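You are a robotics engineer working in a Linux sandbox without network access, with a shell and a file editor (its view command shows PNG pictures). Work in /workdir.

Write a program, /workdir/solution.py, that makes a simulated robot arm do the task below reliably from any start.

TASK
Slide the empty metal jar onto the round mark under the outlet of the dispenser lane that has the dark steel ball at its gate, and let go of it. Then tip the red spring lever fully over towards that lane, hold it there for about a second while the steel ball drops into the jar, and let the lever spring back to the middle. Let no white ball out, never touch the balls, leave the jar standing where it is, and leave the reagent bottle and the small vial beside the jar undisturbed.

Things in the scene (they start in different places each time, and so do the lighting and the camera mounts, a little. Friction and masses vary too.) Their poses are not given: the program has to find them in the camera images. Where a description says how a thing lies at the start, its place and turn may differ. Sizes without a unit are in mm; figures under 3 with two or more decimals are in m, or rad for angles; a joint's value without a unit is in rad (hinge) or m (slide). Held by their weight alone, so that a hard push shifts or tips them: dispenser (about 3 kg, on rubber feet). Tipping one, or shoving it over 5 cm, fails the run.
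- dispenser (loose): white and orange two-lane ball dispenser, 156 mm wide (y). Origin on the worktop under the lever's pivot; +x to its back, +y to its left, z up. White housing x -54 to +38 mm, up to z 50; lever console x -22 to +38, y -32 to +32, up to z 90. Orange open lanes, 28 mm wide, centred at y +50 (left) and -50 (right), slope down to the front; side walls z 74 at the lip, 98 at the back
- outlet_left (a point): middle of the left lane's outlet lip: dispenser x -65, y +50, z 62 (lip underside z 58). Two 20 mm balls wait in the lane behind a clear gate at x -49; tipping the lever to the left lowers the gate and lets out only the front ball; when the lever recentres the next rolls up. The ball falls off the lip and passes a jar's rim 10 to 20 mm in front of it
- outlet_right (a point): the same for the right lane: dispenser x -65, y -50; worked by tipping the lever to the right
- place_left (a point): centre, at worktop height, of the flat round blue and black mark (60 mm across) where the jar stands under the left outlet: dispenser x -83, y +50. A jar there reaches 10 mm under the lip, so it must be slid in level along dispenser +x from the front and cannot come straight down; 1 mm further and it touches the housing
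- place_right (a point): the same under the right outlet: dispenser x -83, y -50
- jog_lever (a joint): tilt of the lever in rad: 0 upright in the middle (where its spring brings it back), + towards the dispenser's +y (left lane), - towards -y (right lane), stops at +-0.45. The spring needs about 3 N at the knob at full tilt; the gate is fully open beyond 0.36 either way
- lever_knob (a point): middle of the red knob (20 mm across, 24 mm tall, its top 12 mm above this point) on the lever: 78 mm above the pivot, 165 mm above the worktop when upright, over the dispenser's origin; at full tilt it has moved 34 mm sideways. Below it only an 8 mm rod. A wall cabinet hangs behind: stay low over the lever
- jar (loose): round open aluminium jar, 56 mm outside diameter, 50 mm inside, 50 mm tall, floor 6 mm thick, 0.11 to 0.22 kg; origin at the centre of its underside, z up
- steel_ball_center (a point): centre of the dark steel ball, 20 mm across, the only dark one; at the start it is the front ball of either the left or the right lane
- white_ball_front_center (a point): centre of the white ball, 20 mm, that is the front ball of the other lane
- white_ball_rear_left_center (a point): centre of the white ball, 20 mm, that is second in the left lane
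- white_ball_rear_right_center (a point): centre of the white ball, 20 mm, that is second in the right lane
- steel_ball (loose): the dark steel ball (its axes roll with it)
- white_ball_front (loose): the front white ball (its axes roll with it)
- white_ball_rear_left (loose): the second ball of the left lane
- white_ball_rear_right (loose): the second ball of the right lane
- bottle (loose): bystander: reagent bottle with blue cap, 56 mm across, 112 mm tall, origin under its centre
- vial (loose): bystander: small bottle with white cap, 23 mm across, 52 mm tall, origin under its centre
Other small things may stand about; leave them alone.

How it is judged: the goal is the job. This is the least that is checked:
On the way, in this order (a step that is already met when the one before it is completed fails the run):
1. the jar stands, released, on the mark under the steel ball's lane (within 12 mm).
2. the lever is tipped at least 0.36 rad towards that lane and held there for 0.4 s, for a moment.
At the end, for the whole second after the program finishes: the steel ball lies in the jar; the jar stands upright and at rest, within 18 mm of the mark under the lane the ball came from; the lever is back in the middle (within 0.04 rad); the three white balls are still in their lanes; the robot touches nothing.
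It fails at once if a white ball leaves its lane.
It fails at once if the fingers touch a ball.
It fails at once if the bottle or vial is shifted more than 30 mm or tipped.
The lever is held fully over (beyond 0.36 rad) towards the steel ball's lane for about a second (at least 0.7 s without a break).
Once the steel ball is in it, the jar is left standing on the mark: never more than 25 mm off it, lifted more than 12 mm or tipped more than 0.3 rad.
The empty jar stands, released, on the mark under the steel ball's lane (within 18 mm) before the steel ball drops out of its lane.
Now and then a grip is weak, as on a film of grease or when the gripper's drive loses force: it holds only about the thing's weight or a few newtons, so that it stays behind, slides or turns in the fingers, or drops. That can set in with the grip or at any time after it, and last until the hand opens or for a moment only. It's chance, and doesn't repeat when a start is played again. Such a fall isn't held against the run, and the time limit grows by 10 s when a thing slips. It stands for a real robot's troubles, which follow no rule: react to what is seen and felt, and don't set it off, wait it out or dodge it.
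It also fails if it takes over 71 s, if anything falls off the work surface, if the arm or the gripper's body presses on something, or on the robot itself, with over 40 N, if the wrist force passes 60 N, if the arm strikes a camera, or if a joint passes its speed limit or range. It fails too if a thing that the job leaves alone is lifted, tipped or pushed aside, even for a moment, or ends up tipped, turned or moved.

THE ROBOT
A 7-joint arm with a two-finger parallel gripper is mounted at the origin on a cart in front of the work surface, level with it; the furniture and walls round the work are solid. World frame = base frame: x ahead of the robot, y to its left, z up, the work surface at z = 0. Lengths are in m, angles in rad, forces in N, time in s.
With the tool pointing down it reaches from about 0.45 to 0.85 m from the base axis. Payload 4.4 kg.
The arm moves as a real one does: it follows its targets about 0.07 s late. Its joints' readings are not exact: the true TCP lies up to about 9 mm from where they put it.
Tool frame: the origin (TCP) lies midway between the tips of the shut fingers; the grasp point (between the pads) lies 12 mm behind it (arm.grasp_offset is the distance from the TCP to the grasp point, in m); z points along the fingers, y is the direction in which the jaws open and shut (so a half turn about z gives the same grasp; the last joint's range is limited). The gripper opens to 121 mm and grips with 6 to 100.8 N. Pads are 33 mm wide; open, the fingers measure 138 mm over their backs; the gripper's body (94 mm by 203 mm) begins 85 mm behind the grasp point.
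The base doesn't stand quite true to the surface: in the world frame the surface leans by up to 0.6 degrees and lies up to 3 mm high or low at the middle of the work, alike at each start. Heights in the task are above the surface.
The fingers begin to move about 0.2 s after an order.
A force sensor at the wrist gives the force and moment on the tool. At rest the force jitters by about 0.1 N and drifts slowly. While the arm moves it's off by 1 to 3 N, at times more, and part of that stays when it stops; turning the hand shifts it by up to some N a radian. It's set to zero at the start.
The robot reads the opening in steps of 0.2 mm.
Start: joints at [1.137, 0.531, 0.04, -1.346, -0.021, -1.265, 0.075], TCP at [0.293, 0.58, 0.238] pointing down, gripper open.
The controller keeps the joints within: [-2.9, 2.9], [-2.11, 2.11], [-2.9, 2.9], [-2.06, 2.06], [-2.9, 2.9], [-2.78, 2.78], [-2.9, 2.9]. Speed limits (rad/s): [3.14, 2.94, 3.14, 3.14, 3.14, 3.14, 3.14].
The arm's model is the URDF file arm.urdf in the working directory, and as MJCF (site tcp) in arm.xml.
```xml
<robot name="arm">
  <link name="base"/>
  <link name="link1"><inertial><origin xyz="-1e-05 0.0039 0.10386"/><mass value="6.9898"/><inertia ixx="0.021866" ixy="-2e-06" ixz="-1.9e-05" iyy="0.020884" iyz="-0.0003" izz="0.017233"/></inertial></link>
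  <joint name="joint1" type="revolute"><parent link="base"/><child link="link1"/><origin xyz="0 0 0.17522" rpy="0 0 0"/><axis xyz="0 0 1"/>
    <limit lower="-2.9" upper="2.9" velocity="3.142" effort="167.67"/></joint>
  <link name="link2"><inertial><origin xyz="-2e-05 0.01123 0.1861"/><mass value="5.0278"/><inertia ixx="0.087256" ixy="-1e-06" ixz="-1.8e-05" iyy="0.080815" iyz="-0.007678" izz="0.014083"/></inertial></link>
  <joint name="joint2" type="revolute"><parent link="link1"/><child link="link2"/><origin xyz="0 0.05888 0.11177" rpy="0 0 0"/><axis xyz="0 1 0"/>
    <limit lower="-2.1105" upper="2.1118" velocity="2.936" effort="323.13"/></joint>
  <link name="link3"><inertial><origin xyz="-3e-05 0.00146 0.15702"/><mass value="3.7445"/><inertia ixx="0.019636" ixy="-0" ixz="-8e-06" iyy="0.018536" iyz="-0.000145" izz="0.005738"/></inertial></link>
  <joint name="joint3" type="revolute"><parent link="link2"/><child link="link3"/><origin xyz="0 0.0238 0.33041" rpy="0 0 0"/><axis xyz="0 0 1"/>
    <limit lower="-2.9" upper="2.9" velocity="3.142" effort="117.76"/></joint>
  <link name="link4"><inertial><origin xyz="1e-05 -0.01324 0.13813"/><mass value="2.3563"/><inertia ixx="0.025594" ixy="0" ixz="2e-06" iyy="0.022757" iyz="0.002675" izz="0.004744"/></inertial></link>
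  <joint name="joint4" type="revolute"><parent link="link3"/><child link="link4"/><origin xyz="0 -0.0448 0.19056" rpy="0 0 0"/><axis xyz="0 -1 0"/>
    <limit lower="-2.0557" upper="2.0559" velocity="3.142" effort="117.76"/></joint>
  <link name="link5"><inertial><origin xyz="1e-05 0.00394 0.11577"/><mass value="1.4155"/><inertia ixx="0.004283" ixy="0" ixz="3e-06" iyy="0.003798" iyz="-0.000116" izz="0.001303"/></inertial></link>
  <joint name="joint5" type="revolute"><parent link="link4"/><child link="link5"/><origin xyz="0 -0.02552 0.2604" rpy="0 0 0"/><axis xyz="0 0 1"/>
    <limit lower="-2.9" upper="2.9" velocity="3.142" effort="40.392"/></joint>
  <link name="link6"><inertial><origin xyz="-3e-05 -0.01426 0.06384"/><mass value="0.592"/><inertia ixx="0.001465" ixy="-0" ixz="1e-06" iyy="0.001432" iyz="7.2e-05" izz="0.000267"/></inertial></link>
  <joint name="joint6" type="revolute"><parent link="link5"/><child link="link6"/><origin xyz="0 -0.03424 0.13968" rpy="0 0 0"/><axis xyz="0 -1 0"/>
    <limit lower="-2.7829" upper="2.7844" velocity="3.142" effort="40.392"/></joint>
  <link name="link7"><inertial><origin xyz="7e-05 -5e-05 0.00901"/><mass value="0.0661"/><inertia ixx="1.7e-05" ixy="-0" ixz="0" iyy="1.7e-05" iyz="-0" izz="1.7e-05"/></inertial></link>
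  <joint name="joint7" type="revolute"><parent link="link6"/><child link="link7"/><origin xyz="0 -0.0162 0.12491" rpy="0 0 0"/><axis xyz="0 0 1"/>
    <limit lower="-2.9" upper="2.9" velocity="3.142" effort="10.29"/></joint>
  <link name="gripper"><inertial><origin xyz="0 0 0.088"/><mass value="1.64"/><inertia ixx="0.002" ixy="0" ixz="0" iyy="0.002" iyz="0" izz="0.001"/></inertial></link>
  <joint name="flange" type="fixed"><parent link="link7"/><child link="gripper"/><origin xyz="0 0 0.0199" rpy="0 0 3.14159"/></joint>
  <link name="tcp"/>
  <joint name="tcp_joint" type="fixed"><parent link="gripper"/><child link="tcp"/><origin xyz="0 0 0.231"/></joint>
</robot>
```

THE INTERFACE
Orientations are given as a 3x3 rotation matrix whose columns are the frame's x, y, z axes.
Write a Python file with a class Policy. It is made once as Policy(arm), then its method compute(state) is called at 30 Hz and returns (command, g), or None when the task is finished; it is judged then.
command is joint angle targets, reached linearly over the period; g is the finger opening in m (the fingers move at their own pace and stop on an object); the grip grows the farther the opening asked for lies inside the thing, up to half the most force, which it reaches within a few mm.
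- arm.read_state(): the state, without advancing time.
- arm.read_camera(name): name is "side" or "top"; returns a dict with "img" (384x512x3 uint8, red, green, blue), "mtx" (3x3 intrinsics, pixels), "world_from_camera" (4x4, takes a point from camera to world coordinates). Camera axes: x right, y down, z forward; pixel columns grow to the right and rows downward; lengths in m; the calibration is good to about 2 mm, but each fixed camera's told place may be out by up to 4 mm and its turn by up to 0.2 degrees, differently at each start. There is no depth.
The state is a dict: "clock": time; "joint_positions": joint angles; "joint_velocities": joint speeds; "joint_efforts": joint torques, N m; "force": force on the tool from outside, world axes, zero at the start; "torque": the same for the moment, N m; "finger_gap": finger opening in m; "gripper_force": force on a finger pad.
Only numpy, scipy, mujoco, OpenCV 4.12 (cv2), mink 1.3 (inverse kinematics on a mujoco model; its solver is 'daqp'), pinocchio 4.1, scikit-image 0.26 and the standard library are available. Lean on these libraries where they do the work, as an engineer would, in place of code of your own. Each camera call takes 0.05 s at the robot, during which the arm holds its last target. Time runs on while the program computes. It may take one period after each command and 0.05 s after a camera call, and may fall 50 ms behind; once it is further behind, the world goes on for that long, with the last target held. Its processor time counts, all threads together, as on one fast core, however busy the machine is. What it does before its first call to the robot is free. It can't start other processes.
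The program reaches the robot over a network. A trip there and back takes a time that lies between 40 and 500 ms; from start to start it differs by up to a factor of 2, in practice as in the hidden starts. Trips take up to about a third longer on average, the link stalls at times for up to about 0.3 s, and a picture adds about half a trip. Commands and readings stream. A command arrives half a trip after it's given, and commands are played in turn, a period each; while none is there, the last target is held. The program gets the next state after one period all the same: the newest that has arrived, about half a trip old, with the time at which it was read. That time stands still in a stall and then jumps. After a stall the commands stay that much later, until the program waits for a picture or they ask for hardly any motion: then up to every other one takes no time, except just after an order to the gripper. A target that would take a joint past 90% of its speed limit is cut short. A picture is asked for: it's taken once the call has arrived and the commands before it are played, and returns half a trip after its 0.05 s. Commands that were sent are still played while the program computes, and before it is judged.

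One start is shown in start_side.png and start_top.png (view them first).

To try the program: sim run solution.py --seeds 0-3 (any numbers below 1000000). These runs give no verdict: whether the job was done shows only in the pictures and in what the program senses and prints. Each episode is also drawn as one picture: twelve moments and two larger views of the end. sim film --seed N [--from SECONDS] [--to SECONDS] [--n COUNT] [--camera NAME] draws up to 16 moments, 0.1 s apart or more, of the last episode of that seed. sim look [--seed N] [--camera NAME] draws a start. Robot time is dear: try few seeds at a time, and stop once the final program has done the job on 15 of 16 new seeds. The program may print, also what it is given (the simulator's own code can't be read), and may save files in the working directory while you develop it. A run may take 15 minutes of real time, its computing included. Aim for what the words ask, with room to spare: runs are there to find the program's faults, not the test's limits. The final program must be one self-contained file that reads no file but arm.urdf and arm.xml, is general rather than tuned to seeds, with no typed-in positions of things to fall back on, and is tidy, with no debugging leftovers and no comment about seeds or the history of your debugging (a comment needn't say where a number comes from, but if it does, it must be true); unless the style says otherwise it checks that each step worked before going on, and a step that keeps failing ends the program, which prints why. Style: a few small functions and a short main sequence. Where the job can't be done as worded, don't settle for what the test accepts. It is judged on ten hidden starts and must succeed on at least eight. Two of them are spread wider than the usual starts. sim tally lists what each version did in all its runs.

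View /workdir/start_side.png

View /workdir/start_top.png

```bash
cd /workdir; ls -la; cat arm.xml; sim --help; nproc
```

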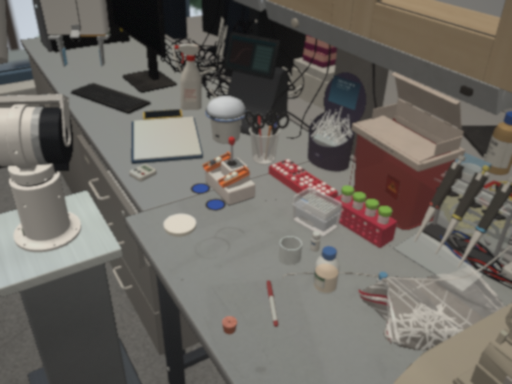

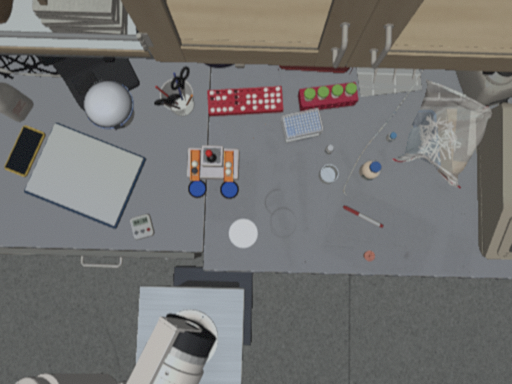

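```text
total 508
drwxr-xr-x  3 agent agent   4096 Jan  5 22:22 .
drwxr-xr-x 23 root  root    4096 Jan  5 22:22 ..
-rw-r--r--  1 agent agent   3484 Jan  1  1970 arm.urdf
-rw-r--r--  1 agent agent   2417 Jan  1  1970 arm.xml
drwxr-xr-x  2 agent agent   4096 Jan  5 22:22 pics
-rw-r--r--  1 agent agent 221307 Jan  1  1970 start_side.png
-rw-r--r--  1 agent agent 272418 Jan  1  1970 start_top.png
<mujoco model="arm">
  <compiler angle="radian" eulerseq="XYZ"/>
  <worldbody>
    <body name="link1" pos="0 0 0.17522" euler="0 0 0">
      <joint name="joint1" axis="0 0 1" range="-2.9 2.9" armature="4.79"/>
      <inertial pos="-1e-05 0.0039 0.10386" mass="6.9898" fullinertia="0.021866 0.020884 0.017233 -2e-06 -1.9e-05 -0.0003"/>
      <body name="link2" pos="0 0.05888 0.11177" euler="0 0 0">
        <joint name="joint2" axis="0 1 0" range="-2.1105 2.1118" armature="12.2"/>
        <inertial pos="-2e-05 0.01123 0.1861" mass="5.0278" fullinertia="0.087256 0.080815 0.014083 -1e-06 -1.8e-05 -0.007678"/>
        <body name="link3" pos="0 0.0238 0.33041" euler="0 0 0">
          <joint name="joint3" axis="0 0 1" range="-2.9 2.9" armature="2.65"/>
          <inertial pos="-3e-05 0.00146 0.15702" mass="3.7445" fullinertia="0.019636 0.018536 0.005738 -0 -8e-06 -0.000145"/>
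          <body name="link4" pos="0 -0.0448 0.19056" euler="0 0 0">
            <joint name="joint4" axis="0 -1 0" range="-2.0557 2.0559" armature="1.63"/>
            <inertial pos="1e-05 -0.01324 0.13813" mass="2.3563" fullinertia="0.025594 0.022757 0.004744 0 2e-06 0.002675"/>
            <body name="link5" pos="0 -0.02552 0.2604" euler="0 0 0">
              <joint name="joint5" axis="0 0 1" range="-2.9 2.9" armature="0.284"/>
              <inertial pos="1e-05 0.00394 0.11577" mass="1.4155" fullinertia="0.004283 0.003798 0.001303 0 3e-06 -0.000116"/>
              <body name="link6" pos="0 -0.03424 0.13968" euler="0 0 0">
                <joint name="joint6" axis="0 -1 0" range="-2.7829 2.7844" armature="0.27"/>
                <inertial pos="-3e-05 -0.01426 0.06384" mass="0.592" fullinertia="0.001465 0.001432 0.000267 -0 1e-06 7.2e-05"/>
                <body name="link7" pos="0 -0.0162 0.12491" euler="0 0 0">
                  <joint name="joint7" axis="0 0 1" range="-2.9 2.9" armature="0.0303"/>
                  <inertial pos="7e-05 -5e-05 0.00901" mass="0.0661" fullinertia="1.7e-05 1.7e-05 1.7e-05 -0 0 -0"/>
                  <body name="gripper" pos="0 0 0.0199" euler="0 0 3.14159">
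                    <inertial pos="0 0 0.088" mass="1.64" diaginertia="0.002 0.002 0.001"/>
                    <site name="tcp" pos="0 0 0.231"/>
                  </body>
                </body>
              </body>
            </body>
          </body>
        </body>
      </body>
    </body>
  </worldbody>
</mujoco>usage: sim [-h] {run,look,film,tally} ...

positional arguments:
  {run,look,film,tally}

options:
  -h, --help            show this help message and exit
4
```

```bash
cd /workdir; sim run --help; sim look --help; sim film --help; sim tally; ls pics; time sim look --seed 1; ls pics
```

```text
usage: sim run [-h] [--seeds SEEDS] [--film] program

positional arguments:
  program

options:
  -h, --help     show this help message and exit
  --seeds SEEDS
  --film
usage: sim look [-h] [--seed SEED] [--camera CAMERA]

options:
  -h, --help       show this help message and exit
  --seed SEED
  --camera CAMERA
usage: sim film [-h] [--seed SEED] [--from START] [--to STOP] [--n N]
                [--camera CAMERA]

options:
  -h, --help       show this help message and exit
  --seed SEED
  --from START
  --to STOP
  --n N
  --camera CAMERA
no runs yet
picture: /workdir/pics/look_1.png
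look_1.png

real	0m6.781s
user	0m0.050s
sys	0m0.004s
```

```bash
cd /workdir; mkdir -p data; cat > grab.py <<'E'
import numpy as np, pickle, time
class Policy:
    def __init__(s, arm): s.arm=arm
    def compute(s, st):
        d={n:[s.arm.read_camera(n) for _ in range(3)] for n in ("top","side")}
        d['st']=st
        f='data/g_%d.pkl'%time.time_ns()
        pickle.dump(d,open(f,'wb')); print(f, st, s.arm.read_state()['clock'], s.arm.grasp_offset)
        for n in ("top","side"): print(d[n][0]['mtx'],d[n][0]['world_from_camera'])
        return None
E
time sim run grab.py --seeds 0-1; ls data pics
```

View /workdir/pics/look_1.png

```text
seed 0: ran (2.44 s)
  peaks (forces smoothed over 0.04 s; joint_speed as a share of its limit): {'wrist_N': 0.02, 'joint_speed': 0.0}
  printed:
    data/g_1799187937152489179.pkl {'clock': 0.0, 'joint_positions': array([ 1.13728739,  0.53120748,  0.04037275, -1.34647837, -0.0212727 ,
           -1.26500607,  0.07540719]), 'joint_velocities': array([-1.36863601e-03, -7.79673474e-04, -1.02461500e-03, -3.97044523e-05,
            7.94898256e-04,  1.70137817e-03,  2.72303560e-05]), 'joint_efforts': array([ 2.84638318e-01, -5.02133422e+01, -2.09105132e+00,  1.66108472e+01,
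           -1.02611654e+00, -7.55186680e-02,  2.02308658e-02]), 'force': array([0., 0., 0.]), 'torque': array([-0.00293885, -0.00190095, -0.00442049]), 'gripper_force': 0.0, 'finger_gap': 0.121} 1.0917 0.0115
    [[468.7071926    0.         260.4812679 ]
     [  0.         468.7071926  184.02021777]
     [  0.           0.           1.        ]] [[ 0.00405883 -0.99261295  0.12125614  0.31028177]
     [-0.99998368 -0.00451643 -0.00349927 -0.19290675]
     [ 0.00402106 -0.12123996 -0.99261508  1.42303327]
     [ 0.          0.          0.          1.        ]]
    [[505.09381215   0.         242.86800843]
     [  0.         505.09381215 187.74198128]
     [  0.           0.           1.        ]] [[ 0.8519269  -0.29169351  0.43489706 -0.11668163]
     [-0.52351281 -0.45467476  0.72055895 -1.1696914 ]
     [-0.01244565 -0.84153773 -0.54005495  0.82802079]
     [ 0.          0.          0.          1.        ]]
seed 1: ran (2.19 s)
  peaks (forces smoothed over 0.04 s; joint_speed as a share of its limit): {'wrist_N': 0.02, 'joint_speed': 0.0}
  printed:
    data/g_1799187935267235805.pkl {'clock': 0.0, 'joint_positions': array([ 1.13729211,  0.53121181,  0.04036617, -1.34648307, -0.02127137,
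           -1.26499358,  0.07539786]), 'joint_velocities': array([-0.00117244, -0.0002814 ,  0.00153516,  0.00112099,  0.00096332,
            0.00068296,  0.00041162]), 'joint_efforts': array([ 2.87585253e-01, -5.01914142e+01, -2.08050973e+00,  1.66369500e+01,
           -1.00658336e+00, -6.70967795e-02,  1.98875323e-02]), 'force': array([0., 0., 0.]), 'torque': array([ 0.00436219, -0.00998048,  0.00295283]), 'gripper_force': 0.0, 'finger_gap': 0.121} 0.85 0.0115
    [[468.7071926    0.         260.4812679 ]
     [  0.         468.7071926  184.02021777]
     [  0.           0.           1.        ]] [[-0.01936185 -0.99513481  0.09660144  0.31254945]
     [-0.99978048  0.01849687 -0.00984176 -0.20435796]
     [ 0.00800706 -0.09677079 -0.99527449  1.42017402]
     [ 0.          0.          0.          1.        ]]
    [[505.09381215   0.         242.86800843]
     [  0.         505.09381215 187.74198128]
     [  0.           0.           1.        ]] [[ 0.85924655 -0.29179188  0.42018195 -0.0992982 ]
     [-0.51155819 -0.48706067  0.70787013 -1.16444674]
     [-0.00189666 -0.82318248 -0.56777373  0.85108129]
     [ 0.          0.          0.          1.        ]]
2 run
data:
g_1799187935267235805.pkl
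g_1799187937152489179.pkl

pics:
look_1.png

real	0m8.825s
user	0m0.035s
sys	0m0.019s
```

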